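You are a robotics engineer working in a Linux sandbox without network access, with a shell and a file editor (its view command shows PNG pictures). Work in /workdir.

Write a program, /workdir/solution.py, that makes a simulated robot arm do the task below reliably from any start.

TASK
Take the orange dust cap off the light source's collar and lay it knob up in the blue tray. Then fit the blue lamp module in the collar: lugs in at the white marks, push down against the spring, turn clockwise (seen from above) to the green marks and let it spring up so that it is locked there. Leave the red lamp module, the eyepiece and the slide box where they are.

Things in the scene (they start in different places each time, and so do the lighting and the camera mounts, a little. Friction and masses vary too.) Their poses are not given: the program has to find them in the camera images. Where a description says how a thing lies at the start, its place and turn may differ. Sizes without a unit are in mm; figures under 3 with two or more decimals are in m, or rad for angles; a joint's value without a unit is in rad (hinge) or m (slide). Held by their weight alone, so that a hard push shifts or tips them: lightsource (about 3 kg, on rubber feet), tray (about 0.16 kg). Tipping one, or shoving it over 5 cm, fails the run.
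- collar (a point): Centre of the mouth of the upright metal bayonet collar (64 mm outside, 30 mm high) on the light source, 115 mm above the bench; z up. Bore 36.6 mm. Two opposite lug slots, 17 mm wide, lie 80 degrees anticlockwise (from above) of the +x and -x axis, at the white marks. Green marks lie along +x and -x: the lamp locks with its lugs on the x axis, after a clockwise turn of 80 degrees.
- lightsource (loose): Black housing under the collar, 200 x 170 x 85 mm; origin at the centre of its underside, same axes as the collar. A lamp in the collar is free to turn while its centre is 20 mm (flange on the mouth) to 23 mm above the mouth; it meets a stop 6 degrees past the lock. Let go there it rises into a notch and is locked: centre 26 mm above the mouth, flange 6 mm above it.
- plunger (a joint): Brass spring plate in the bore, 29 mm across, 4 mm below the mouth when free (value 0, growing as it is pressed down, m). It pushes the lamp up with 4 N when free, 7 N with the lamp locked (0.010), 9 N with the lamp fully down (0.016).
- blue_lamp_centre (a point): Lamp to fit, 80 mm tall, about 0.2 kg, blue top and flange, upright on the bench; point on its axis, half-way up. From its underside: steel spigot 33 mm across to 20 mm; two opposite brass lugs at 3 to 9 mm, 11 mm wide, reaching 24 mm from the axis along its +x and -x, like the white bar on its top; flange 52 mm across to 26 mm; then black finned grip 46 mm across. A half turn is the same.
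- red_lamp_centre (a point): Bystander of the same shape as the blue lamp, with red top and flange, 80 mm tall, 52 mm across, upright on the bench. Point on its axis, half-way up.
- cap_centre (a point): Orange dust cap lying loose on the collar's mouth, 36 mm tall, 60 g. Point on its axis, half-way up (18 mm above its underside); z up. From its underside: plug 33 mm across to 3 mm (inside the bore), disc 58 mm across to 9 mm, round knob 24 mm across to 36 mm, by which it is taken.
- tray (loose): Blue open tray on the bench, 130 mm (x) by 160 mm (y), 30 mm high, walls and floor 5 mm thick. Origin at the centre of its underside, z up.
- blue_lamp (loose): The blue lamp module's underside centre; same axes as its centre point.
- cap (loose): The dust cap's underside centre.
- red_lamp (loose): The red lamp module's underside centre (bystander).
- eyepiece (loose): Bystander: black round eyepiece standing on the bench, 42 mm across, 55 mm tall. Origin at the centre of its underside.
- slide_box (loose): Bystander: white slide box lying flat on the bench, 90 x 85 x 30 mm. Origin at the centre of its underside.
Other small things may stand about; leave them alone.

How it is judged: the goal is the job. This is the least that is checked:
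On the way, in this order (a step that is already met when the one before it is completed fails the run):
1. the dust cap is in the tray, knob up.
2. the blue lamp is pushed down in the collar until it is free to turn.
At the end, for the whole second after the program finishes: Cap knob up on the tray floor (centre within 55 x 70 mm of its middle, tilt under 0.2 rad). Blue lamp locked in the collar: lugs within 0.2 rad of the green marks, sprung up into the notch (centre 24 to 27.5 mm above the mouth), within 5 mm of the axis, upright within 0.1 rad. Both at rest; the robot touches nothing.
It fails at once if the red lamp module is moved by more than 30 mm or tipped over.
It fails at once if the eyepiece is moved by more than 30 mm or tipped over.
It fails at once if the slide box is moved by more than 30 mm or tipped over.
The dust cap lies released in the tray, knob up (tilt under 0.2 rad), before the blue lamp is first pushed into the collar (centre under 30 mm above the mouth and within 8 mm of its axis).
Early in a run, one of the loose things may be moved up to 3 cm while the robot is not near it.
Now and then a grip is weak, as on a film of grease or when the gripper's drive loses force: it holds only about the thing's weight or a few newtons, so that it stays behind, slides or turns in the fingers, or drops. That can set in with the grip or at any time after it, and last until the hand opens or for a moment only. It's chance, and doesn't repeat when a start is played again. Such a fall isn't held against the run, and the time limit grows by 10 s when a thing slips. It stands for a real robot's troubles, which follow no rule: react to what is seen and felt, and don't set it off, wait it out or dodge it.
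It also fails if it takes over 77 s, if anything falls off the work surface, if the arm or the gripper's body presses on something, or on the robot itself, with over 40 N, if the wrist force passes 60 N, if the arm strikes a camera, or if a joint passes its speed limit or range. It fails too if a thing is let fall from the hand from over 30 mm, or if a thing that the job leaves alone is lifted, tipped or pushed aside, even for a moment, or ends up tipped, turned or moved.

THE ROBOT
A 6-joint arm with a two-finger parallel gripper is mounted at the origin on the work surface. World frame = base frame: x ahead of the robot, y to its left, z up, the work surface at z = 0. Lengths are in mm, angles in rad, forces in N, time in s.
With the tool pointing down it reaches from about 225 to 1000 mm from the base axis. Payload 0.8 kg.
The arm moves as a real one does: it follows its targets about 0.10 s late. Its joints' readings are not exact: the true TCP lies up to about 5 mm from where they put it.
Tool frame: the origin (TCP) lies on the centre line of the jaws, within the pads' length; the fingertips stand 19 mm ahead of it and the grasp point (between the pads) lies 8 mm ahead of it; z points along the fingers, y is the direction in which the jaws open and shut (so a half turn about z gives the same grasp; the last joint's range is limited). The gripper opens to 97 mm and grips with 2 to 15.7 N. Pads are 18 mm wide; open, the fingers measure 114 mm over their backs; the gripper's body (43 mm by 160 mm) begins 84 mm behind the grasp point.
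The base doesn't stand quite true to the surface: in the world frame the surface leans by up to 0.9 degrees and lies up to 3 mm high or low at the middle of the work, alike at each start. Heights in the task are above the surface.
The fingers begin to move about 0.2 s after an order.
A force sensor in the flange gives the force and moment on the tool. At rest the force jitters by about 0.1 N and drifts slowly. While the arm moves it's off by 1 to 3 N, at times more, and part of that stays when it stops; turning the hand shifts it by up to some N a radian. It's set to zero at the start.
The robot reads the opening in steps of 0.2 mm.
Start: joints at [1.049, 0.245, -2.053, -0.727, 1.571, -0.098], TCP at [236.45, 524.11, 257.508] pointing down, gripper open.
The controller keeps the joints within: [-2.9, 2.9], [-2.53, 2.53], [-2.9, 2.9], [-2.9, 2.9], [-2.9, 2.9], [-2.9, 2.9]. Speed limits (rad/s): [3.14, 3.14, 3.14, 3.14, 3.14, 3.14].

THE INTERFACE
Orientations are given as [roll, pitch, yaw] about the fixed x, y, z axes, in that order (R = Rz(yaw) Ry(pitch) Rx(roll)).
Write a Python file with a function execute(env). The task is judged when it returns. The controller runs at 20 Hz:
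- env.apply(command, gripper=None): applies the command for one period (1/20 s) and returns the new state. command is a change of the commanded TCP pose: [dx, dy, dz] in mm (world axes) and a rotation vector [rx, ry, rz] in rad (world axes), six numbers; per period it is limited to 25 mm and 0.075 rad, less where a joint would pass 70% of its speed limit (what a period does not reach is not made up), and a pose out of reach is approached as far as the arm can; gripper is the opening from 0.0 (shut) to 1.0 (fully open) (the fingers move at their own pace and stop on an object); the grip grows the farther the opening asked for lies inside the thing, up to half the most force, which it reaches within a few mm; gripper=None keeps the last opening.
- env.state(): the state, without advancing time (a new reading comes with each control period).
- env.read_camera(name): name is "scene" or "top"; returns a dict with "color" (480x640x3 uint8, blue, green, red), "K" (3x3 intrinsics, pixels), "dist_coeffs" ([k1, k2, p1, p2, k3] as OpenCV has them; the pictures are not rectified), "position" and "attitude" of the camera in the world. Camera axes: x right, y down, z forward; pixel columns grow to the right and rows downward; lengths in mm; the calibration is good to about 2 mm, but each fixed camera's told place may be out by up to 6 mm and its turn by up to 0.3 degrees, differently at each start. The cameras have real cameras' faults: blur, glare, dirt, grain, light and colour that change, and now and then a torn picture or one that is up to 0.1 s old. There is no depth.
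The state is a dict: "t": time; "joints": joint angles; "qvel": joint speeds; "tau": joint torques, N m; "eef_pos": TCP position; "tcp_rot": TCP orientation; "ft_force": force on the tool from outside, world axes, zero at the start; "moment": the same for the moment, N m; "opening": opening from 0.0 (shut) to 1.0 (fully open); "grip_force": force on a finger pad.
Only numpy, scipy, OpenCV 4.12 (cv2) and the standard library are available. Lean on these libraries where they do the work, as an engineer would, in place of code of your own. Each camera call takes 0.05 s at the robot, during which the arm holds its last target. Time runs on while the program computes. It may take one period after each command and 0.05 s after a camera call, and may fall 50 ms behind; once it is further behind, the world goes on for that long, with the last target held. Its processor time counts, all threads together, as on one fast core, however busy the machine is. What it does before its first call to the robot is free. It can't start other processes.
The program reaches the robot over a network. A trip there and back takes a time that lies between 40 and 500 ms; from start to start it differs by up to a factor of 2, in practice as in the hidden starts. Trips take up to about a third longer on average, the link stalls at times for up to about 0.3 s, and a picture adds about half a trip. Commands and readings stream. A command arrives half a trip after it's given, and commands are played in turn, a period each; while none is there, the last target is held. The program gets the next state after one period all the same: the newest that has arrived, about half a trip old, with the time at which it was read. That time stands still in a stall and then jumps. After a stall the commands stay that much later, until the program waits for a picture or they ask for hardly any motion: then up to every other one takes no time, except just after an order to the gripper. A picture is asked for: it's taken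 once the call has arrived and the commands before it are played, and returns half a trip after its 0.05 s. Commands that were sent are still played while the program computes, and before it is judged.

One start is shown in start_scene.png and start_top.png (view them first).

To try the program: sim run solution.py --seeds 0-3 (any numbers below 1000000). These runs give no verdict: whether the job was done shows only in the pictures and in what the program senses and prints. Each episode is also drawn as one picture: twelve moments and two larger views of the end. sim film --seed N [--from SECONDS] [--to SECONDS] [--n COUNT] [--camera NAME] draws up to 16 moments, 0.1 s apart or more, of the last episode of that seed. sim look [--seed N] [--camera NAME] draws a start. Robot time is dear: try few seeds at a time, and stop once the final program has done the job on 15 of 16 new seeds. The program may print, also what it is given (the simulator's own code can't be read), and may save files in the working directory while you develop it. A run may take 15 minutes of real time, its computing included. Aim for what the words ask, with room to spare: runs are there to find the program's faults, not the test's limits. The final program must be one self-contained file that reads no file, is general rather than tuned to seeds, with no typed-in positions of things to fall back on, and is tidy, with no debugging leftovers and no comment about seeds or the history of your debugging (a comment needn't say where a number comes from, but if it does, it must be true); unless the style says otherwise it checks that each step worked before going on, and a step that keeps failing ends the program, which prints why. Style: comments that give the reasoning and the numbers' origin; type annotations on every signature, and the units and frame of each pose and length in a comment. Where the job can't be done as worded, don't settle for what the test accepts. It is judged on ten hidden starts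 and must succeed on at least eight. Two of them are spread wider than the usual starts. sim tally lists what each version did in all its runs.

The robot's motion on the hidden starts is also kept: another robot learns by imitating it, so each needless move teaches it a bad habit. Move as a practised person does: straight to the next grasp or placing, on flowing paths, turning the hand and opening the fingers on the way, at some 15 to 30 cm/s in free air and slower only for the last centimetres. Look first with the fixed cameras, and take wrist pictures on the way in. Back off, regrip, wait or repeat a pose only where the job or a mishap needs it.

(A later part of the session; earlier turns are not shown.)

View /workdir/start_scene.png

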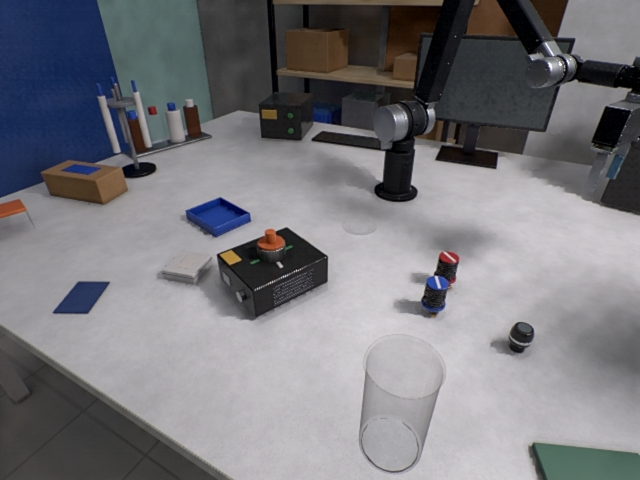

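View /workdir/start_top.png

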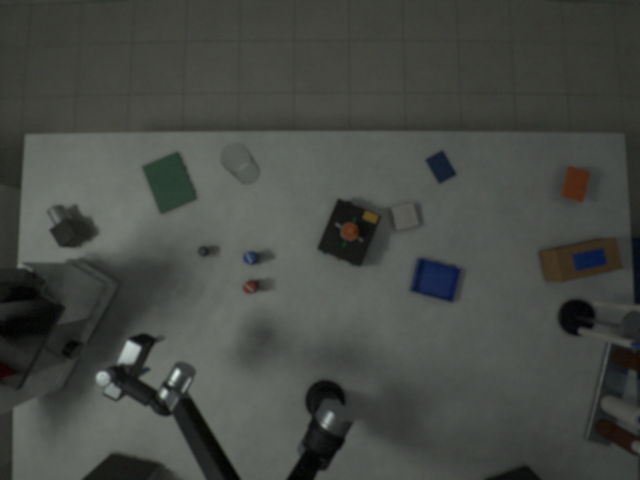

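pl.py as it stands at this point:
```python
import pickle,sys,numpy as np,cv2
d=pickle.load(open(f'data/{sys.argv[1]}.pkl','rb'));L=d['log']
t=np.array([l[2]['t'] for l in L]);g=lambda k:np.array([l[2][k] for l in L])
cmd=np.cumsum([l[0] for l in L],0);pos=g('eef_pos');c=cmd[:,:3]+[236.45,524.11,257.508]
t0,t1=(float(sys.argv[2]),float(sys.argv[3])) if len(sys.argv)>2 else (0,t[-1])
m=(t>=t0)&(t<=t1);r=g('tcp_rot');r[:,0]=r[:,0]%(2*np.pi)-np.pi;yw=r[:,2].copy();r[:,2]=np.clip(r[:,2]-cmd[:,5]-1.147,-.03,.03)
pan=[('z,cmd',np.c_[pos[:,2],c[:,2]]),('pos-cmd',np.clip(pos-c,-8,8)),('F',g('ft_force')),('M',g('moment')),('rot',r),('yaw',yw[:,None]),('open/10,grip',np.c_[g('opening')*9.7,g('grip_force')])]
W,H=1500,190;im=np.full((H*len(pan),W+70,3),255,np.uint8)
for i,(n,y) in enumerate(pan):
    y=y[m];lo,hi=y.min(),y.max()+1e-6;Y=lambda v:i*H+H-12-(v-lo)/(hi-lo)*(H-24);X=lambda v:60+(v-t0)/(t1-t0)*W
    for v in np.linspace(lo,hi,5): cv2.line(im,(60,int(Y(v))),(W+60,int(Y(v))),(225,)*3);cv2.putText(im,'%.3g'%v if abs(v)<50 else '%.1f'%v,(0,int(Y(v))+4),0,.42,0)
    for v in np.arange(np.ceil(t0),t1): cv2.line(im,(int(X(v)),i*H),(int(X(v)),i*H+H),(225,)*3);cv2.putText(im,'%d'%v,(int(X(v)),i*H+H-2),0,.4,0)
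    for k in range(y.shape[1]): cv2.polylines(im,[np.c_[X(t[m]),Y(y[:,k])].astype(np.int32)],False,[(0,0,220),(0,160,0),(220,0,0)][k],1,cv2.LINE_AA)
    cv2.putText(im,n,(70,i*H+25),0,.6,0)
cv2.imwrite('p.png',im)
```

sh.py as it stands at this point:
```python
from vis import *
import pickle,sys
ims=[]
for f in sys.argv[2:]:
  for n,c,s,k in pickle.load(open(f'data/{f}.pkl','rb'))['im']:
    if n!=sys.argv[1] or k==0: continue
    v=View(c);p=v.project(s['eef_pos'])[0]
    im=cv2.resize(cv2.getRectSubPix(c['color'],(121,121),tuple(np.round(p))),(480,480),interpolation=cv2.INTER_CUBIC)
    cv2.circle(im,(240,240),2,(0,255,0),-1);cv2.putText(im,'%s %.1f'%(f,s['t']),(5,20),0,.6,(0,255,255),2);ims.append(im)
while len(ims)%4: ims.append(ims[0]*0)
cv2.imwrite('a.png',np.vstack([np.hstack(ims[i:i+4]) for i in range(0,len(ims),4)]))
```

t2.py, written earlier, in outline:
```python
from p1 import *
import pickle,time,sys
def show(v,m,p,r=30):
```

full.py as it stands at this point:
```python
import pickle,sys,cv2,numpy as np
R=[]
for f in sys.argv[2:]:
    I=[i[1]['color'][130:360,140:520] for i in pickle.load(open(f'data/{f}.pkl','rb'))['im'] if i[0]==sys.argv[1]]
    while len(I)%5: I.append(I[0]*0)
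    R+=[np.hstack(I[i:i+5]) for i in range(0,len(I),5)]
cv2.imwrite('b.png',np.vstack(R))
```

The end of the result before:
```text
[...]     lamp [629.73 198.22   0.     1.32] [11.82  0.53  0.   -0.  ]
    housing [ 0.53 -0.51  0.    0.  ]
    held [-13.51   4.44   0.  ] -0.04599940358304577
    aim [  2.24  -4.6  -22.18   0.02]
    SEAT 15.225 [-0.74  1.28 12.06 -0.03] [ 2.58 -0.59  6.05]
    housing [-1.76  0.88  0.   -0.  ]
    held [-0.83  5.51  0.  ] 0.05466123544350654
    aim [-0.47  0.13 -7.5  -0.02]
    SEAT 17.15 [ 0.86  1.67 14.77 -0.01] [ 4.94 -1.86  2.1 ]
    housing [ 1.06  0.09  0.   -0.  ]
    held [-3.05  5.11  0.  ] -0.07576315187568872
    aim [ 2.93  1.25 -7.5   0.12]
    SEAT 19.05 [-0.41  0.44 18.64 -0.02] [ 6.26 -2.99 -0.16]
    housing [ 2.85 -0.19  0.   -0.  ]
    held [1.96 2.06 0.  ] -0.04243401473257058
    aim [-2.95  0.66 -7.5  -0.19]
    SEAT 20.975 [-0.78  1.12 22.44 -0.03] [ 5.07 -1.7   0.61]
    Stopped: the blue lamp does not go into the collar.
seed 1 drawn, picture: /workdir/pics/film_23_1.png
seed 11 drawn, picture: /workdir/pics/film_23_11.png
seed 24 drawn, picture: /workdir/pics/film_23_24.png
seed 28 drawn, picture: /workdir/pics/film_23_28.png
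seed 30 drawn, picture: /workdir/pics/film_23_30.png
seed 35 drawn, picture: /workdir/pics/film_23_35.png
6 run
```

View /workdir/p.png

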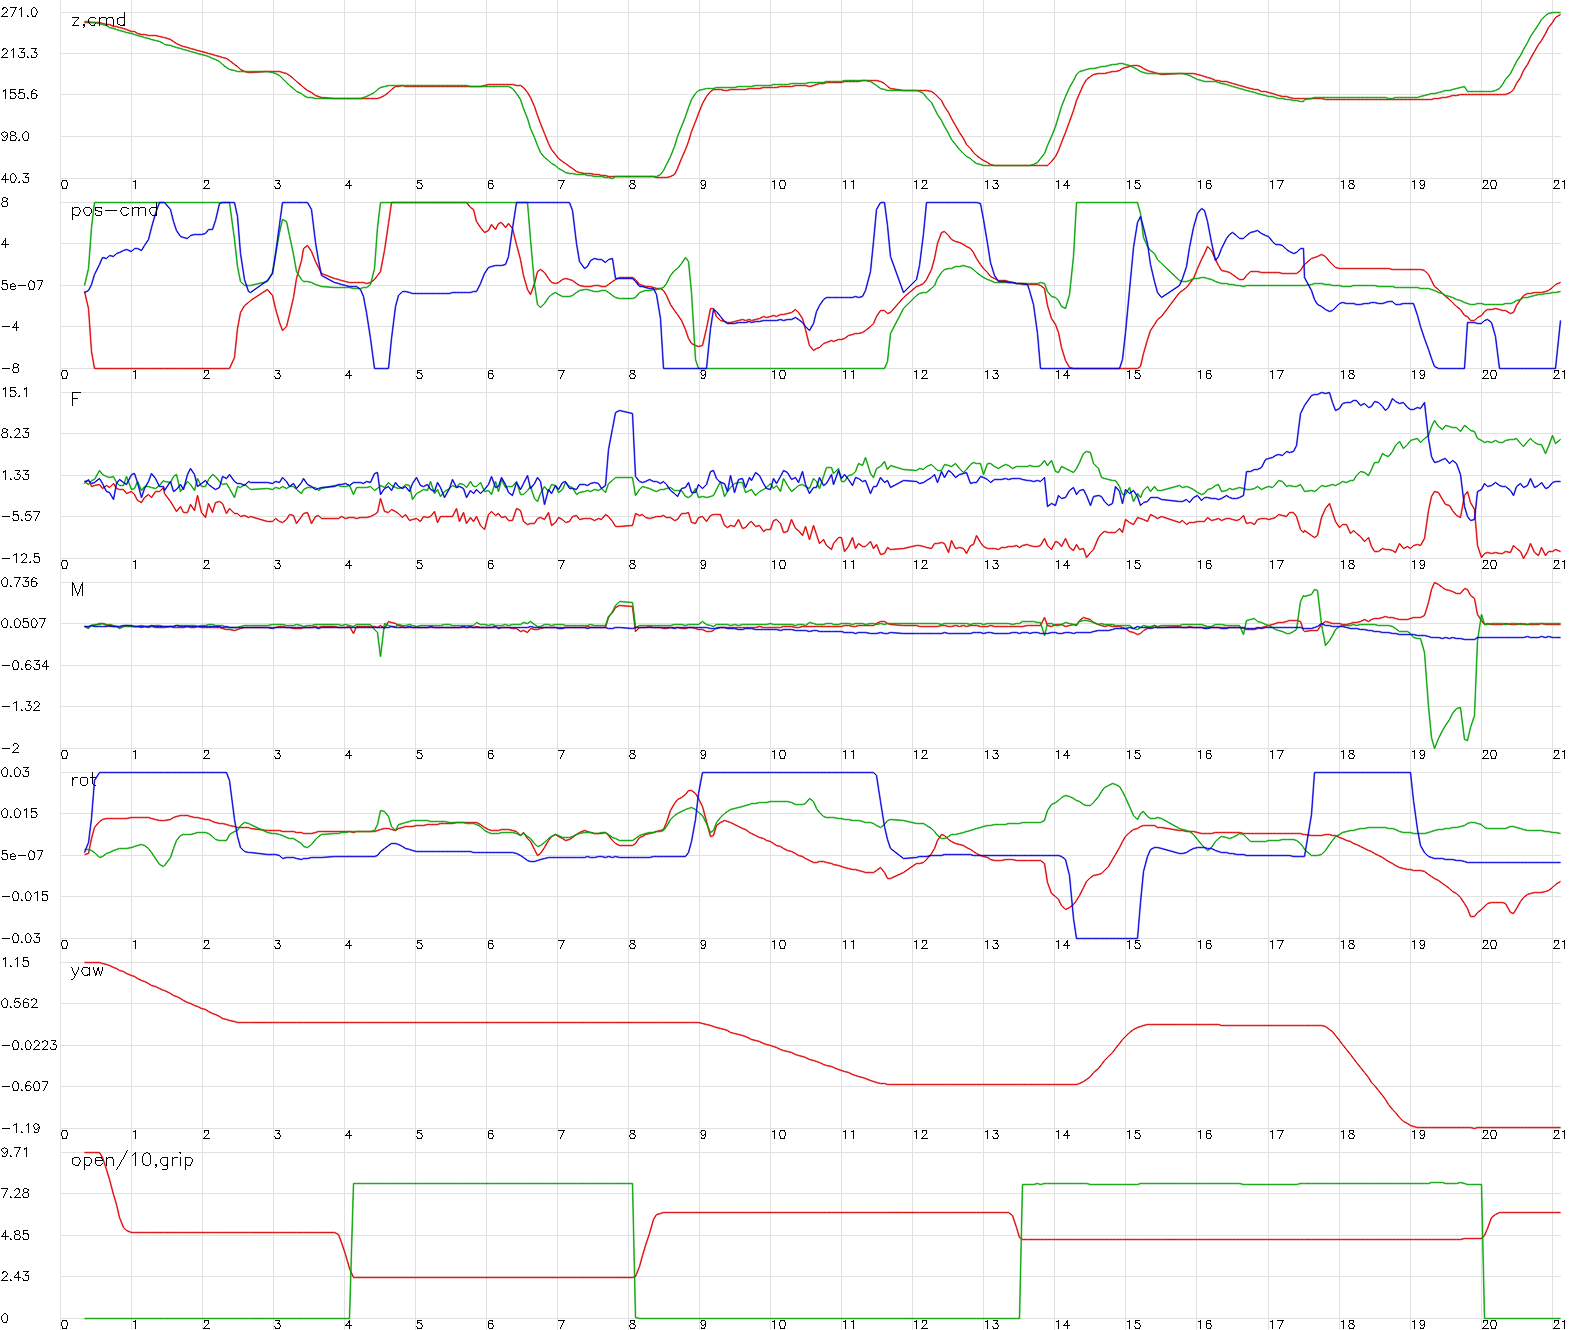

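```bash
cd /workdir; python3 pl.py c_30 14 28; cp p.png b.png; python3 pl.py c_35 9 22; python3 sh.py scene c_35 c_30
```

View /workdir/a.png

View /workdir/p.png

View /workdir/b.png

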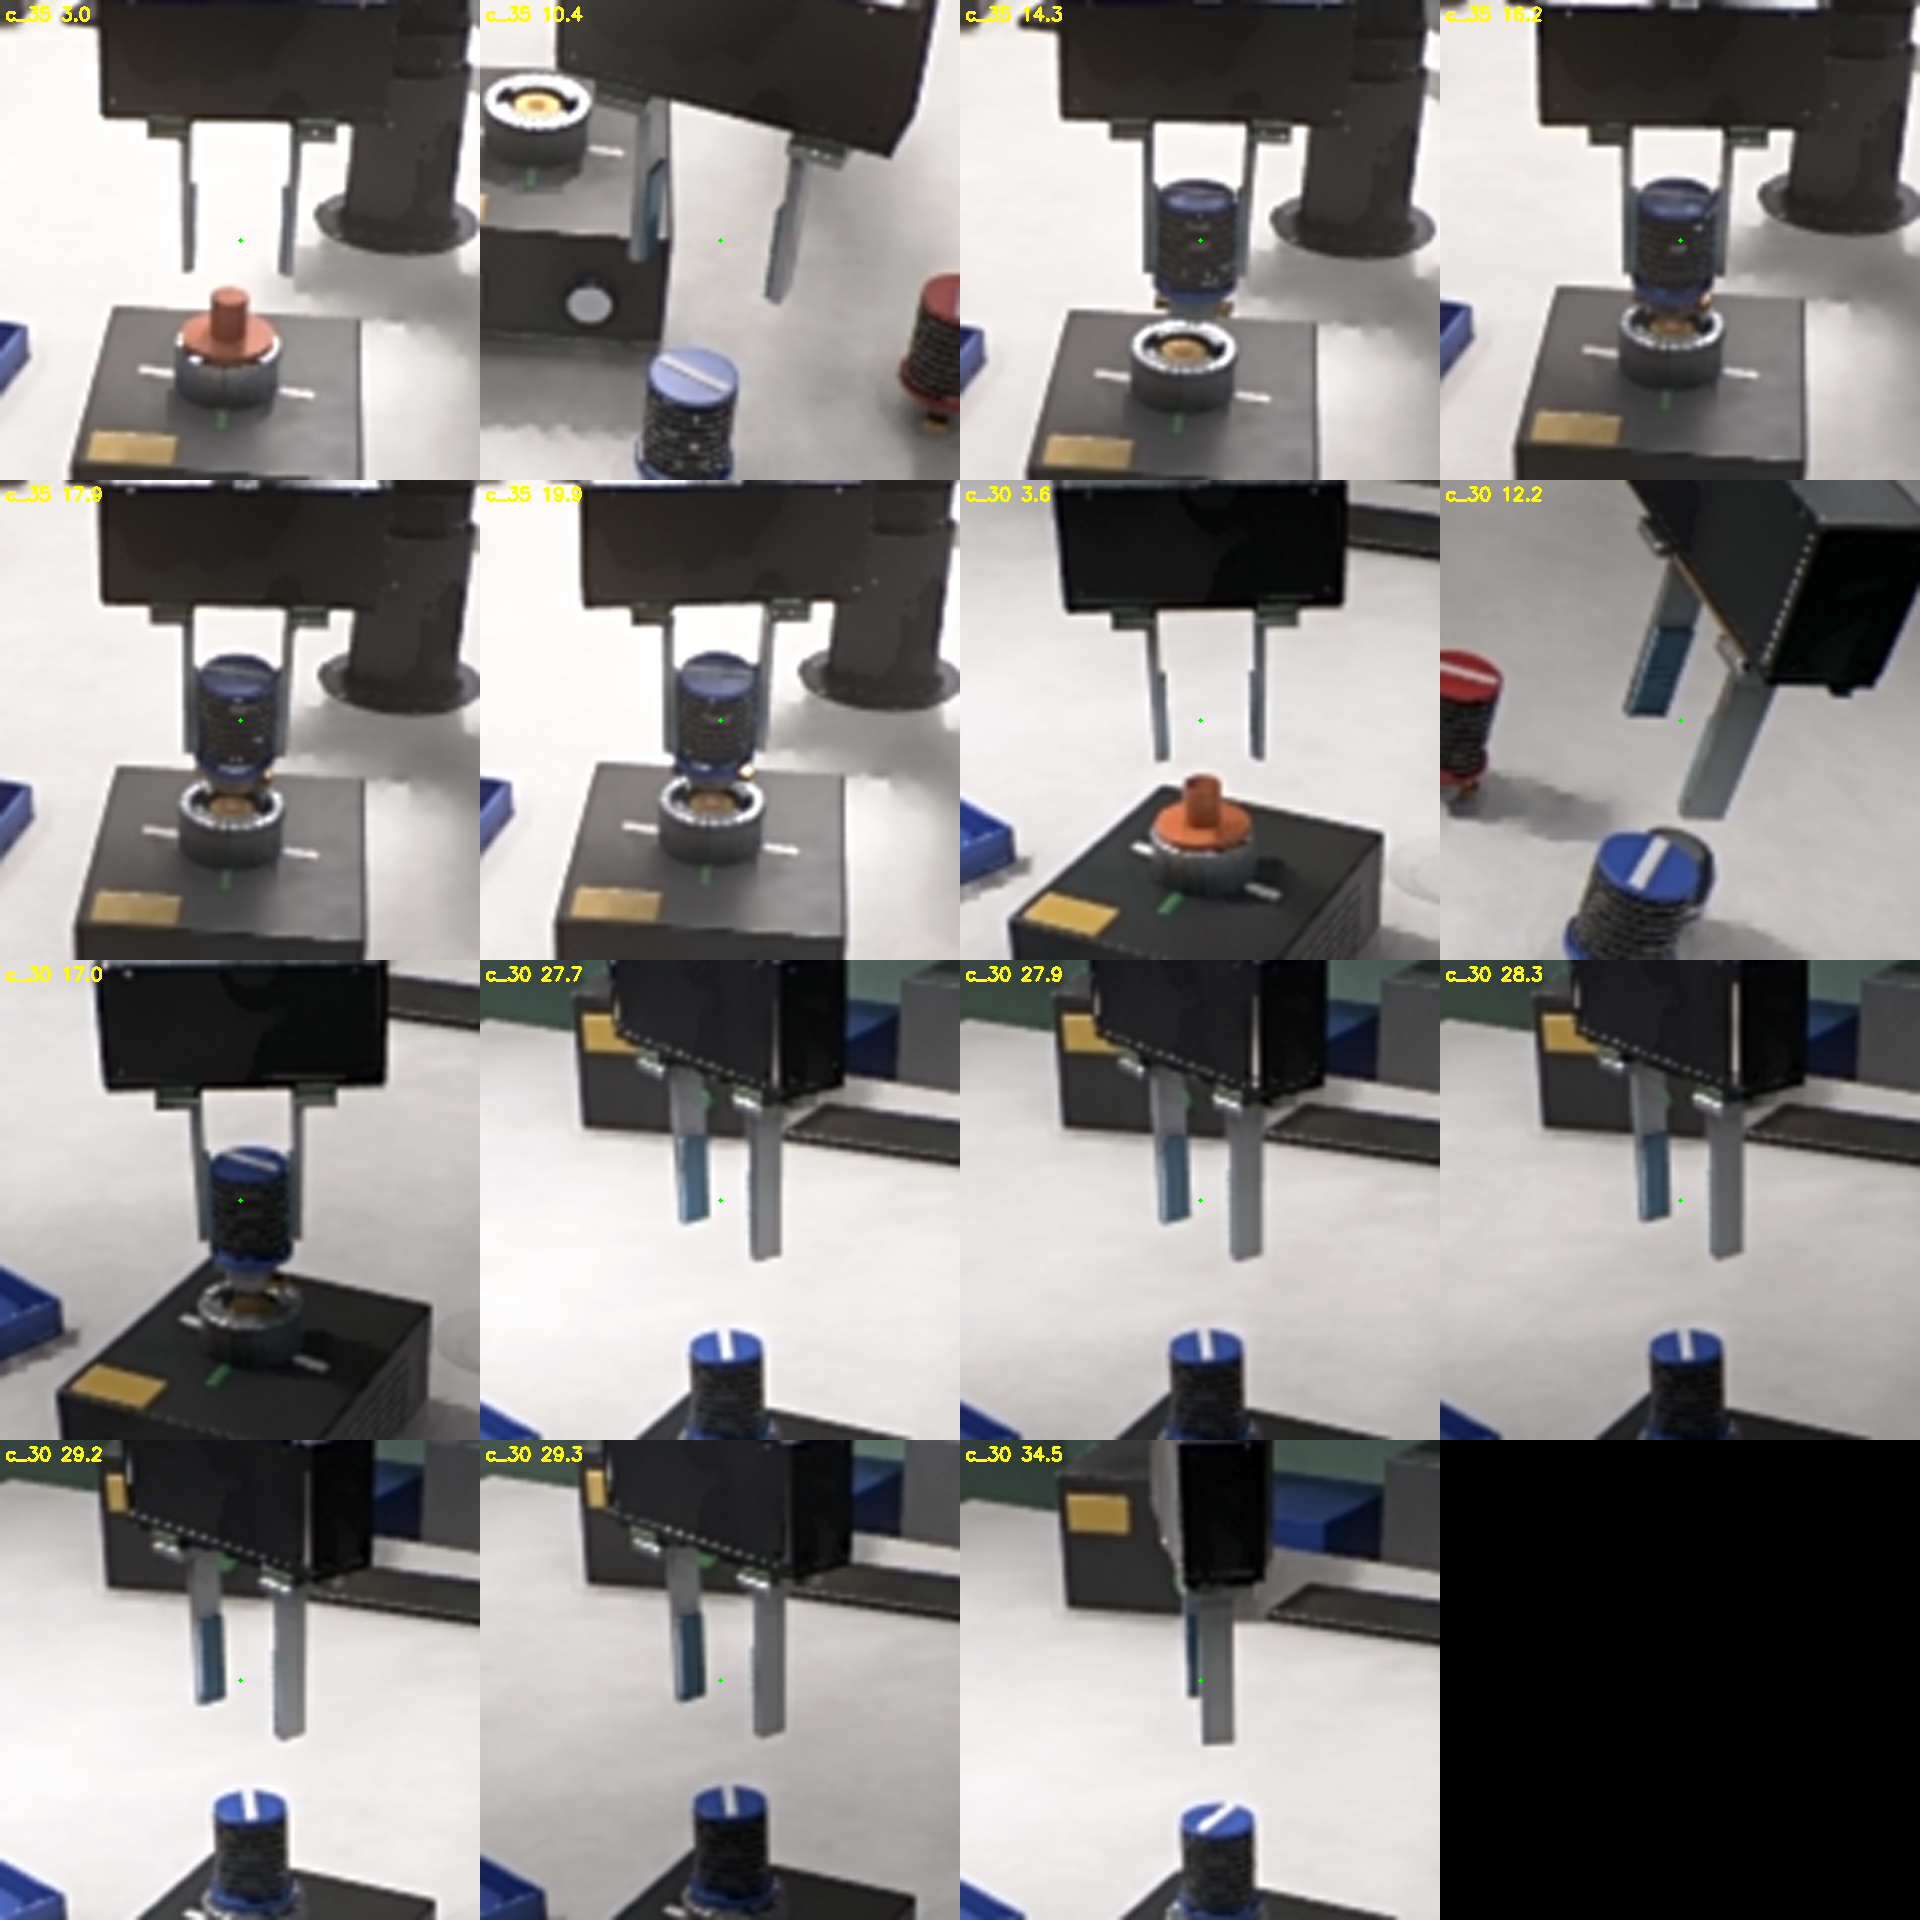

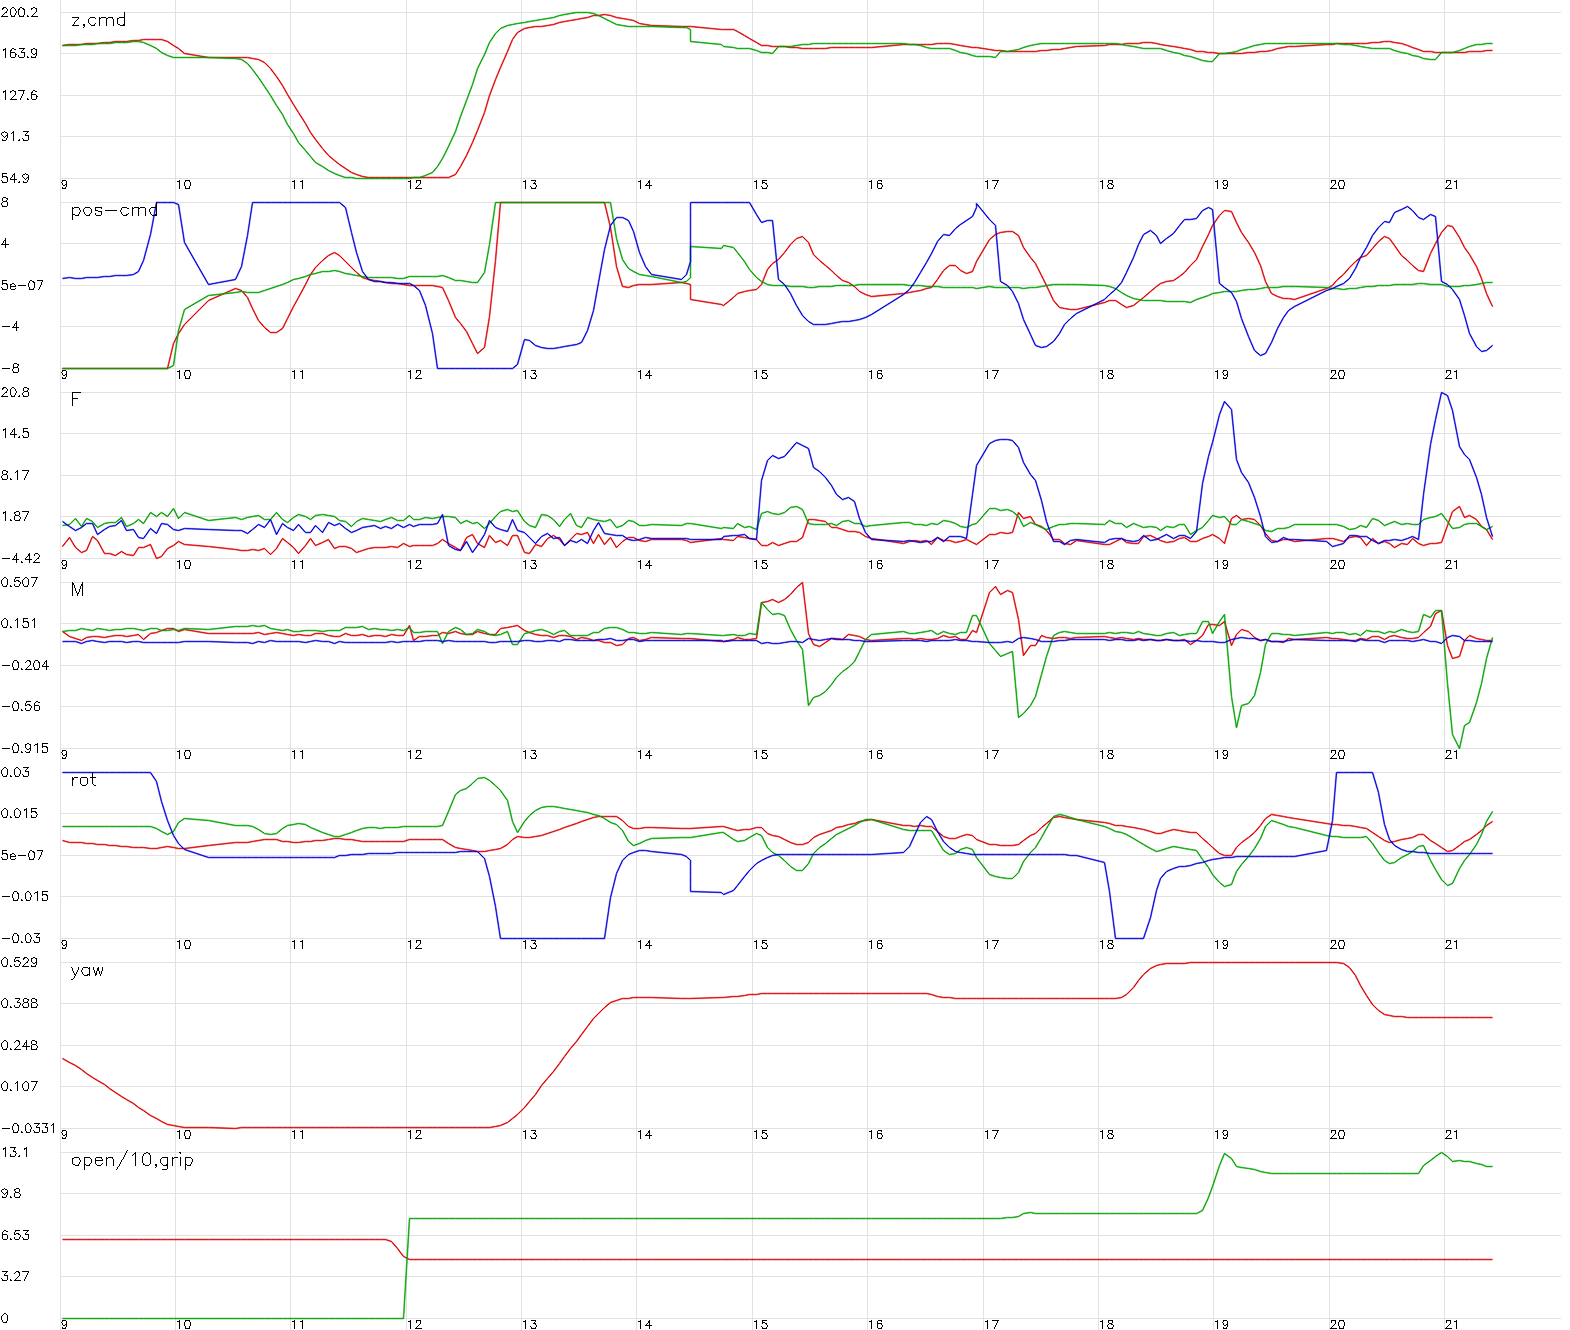

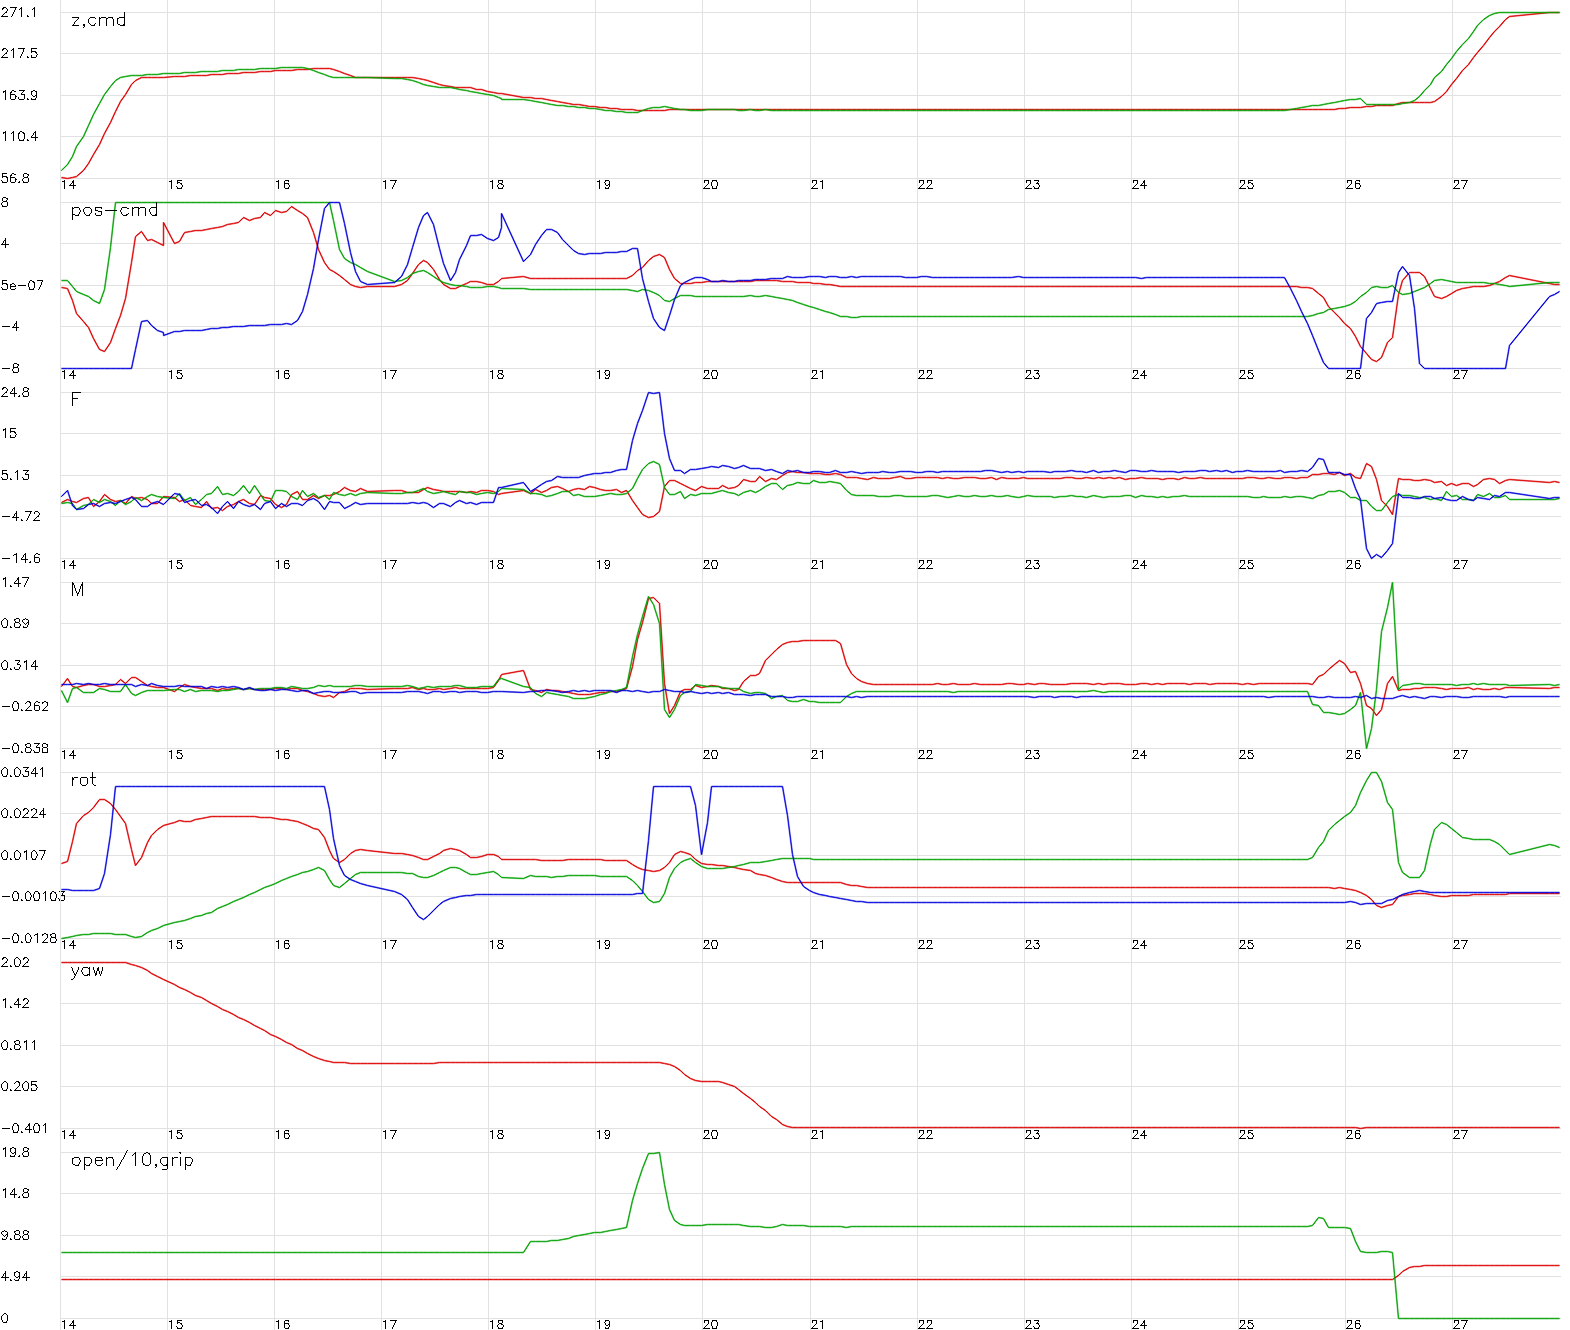

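```bash
cd /workdir; sed -n '/seed 35/,$p' data/out_c*| grep -E 'shift|sight'; cat > t6.py <<'E'
from t2 import *
f=sys.argv[1];d=pickle.load(open(f'data/{f}.pkl','rb'))
for n,c,s,k in [[i for i in d['im'] if i[0]=='scene'][j] for j in (1,3,4,6)]:
    v=View(c,.5);g=np.append((s['eef_pos']-BENCH_ORIGIN)@BENCH_AXES,s['tcp_rot'][2]);print(g)
    loc('hand',v,HAND,g,16,tn=False,r=60)
    loc('hou',v,HOUSING,np.array([*g[:2],0,.3]),30,np.linspace(-.6,.6,13),r=48)
    loc('held',v,held_lamp(1.7),g-[0,0,49,1.7],30,np.linspace(-.6,.6,13),r=24)
cv2.imwrite('a.png',np.hstack([np.vstack(ims[i:i+3]) for i in range(0,len(ims),3)]))
E
python3 t6.py c_35
```

View /workdir/a.png

```text
      sight housing 0.57
      sight hand 0.41
    shift 2.9667 [-4.8   5.27  5.24]
      sight housing 0.53
      sight cap 0.84
      sight hand 0.42
    shift 10.425 [-0.42  2.72 -1.16]
      sight lamp 0.87
      sight hand 0.39
    shift 14.275 [-4.2   5.41  5.37]
      sight held 0.74
      sight housing 0.5
      sight hand 0.42
    shift 16.1917 [-5.01  6.67  5.97]
      sight held 0.65
      sight housing 0.53
      sight hand 0.41
    shift 17.95 [-4.69  6.48  5.44]
      sight held 0.58
      sight housing 0.52
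      sight hand 0.43
    shift 19.85 [-3.62  5.2   4.25]
      sight held 0.56
      sight housing 0.5
[459.222  38.11  182.694   0.402]
hand [475.898  38.405 182.694   0.402] 0.41 [-3.833 -6.172  0.     0.   ] 4 29 ms
hou [464.024  33.648   0.      0.36 ] 0.45 [-0.505 -3.998  0.     0.06 ] 29 27 ms
held [382.818  28.916 133.694  -1.249] 0.18 [-7.882 -1.328  0.    -0.551] 13 39 ms
[451.909  36.305 181.274   0.407]
hand [471.144  36.767 181.274   0.407] 0.4 [-1.519 -6.066  0.     0.   ] 2 17 ms
hou [464.216  32.798   0.      0.363] 0.4 [-0.743  2.02   0.    -0.037] 22 22 ms
held [454.755  34.997 132.274  -1.265] 0.77 [1.745 0.855 0.    0.028] 13 35 ms
[452.965  31.39  164.398   0.423]
hand [472.773  31.889 164.398   0.423] 0.42 [-5.228 -8.026  0.     0.   ] 1 18 ms
hou [464.125  32.859   0.      0.364] 0.44 [ 0.463  2.347  0.    -0.036] 19 17 ms
held [454.628  29.484 115.398  -1.308] 0.63 [-4.061 -1.78   0.     0.069] 11 37 ms
[455.033  32.636 164.59    0.529]
hand [471.457  33.079 164.59    0.529] 0.42 [-8.514 -8.036  0.     0.   ] 1 16 ms
hou [464.108  32.852   0.      0.363] 0.42 [-1.585  1.102  0.    -0.037] 21 21 ms
held [455.274  29.301 115.59   -1.32 ] 0.55 [-0.869 -1.154  0.     0.051] 13 25 ms
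```

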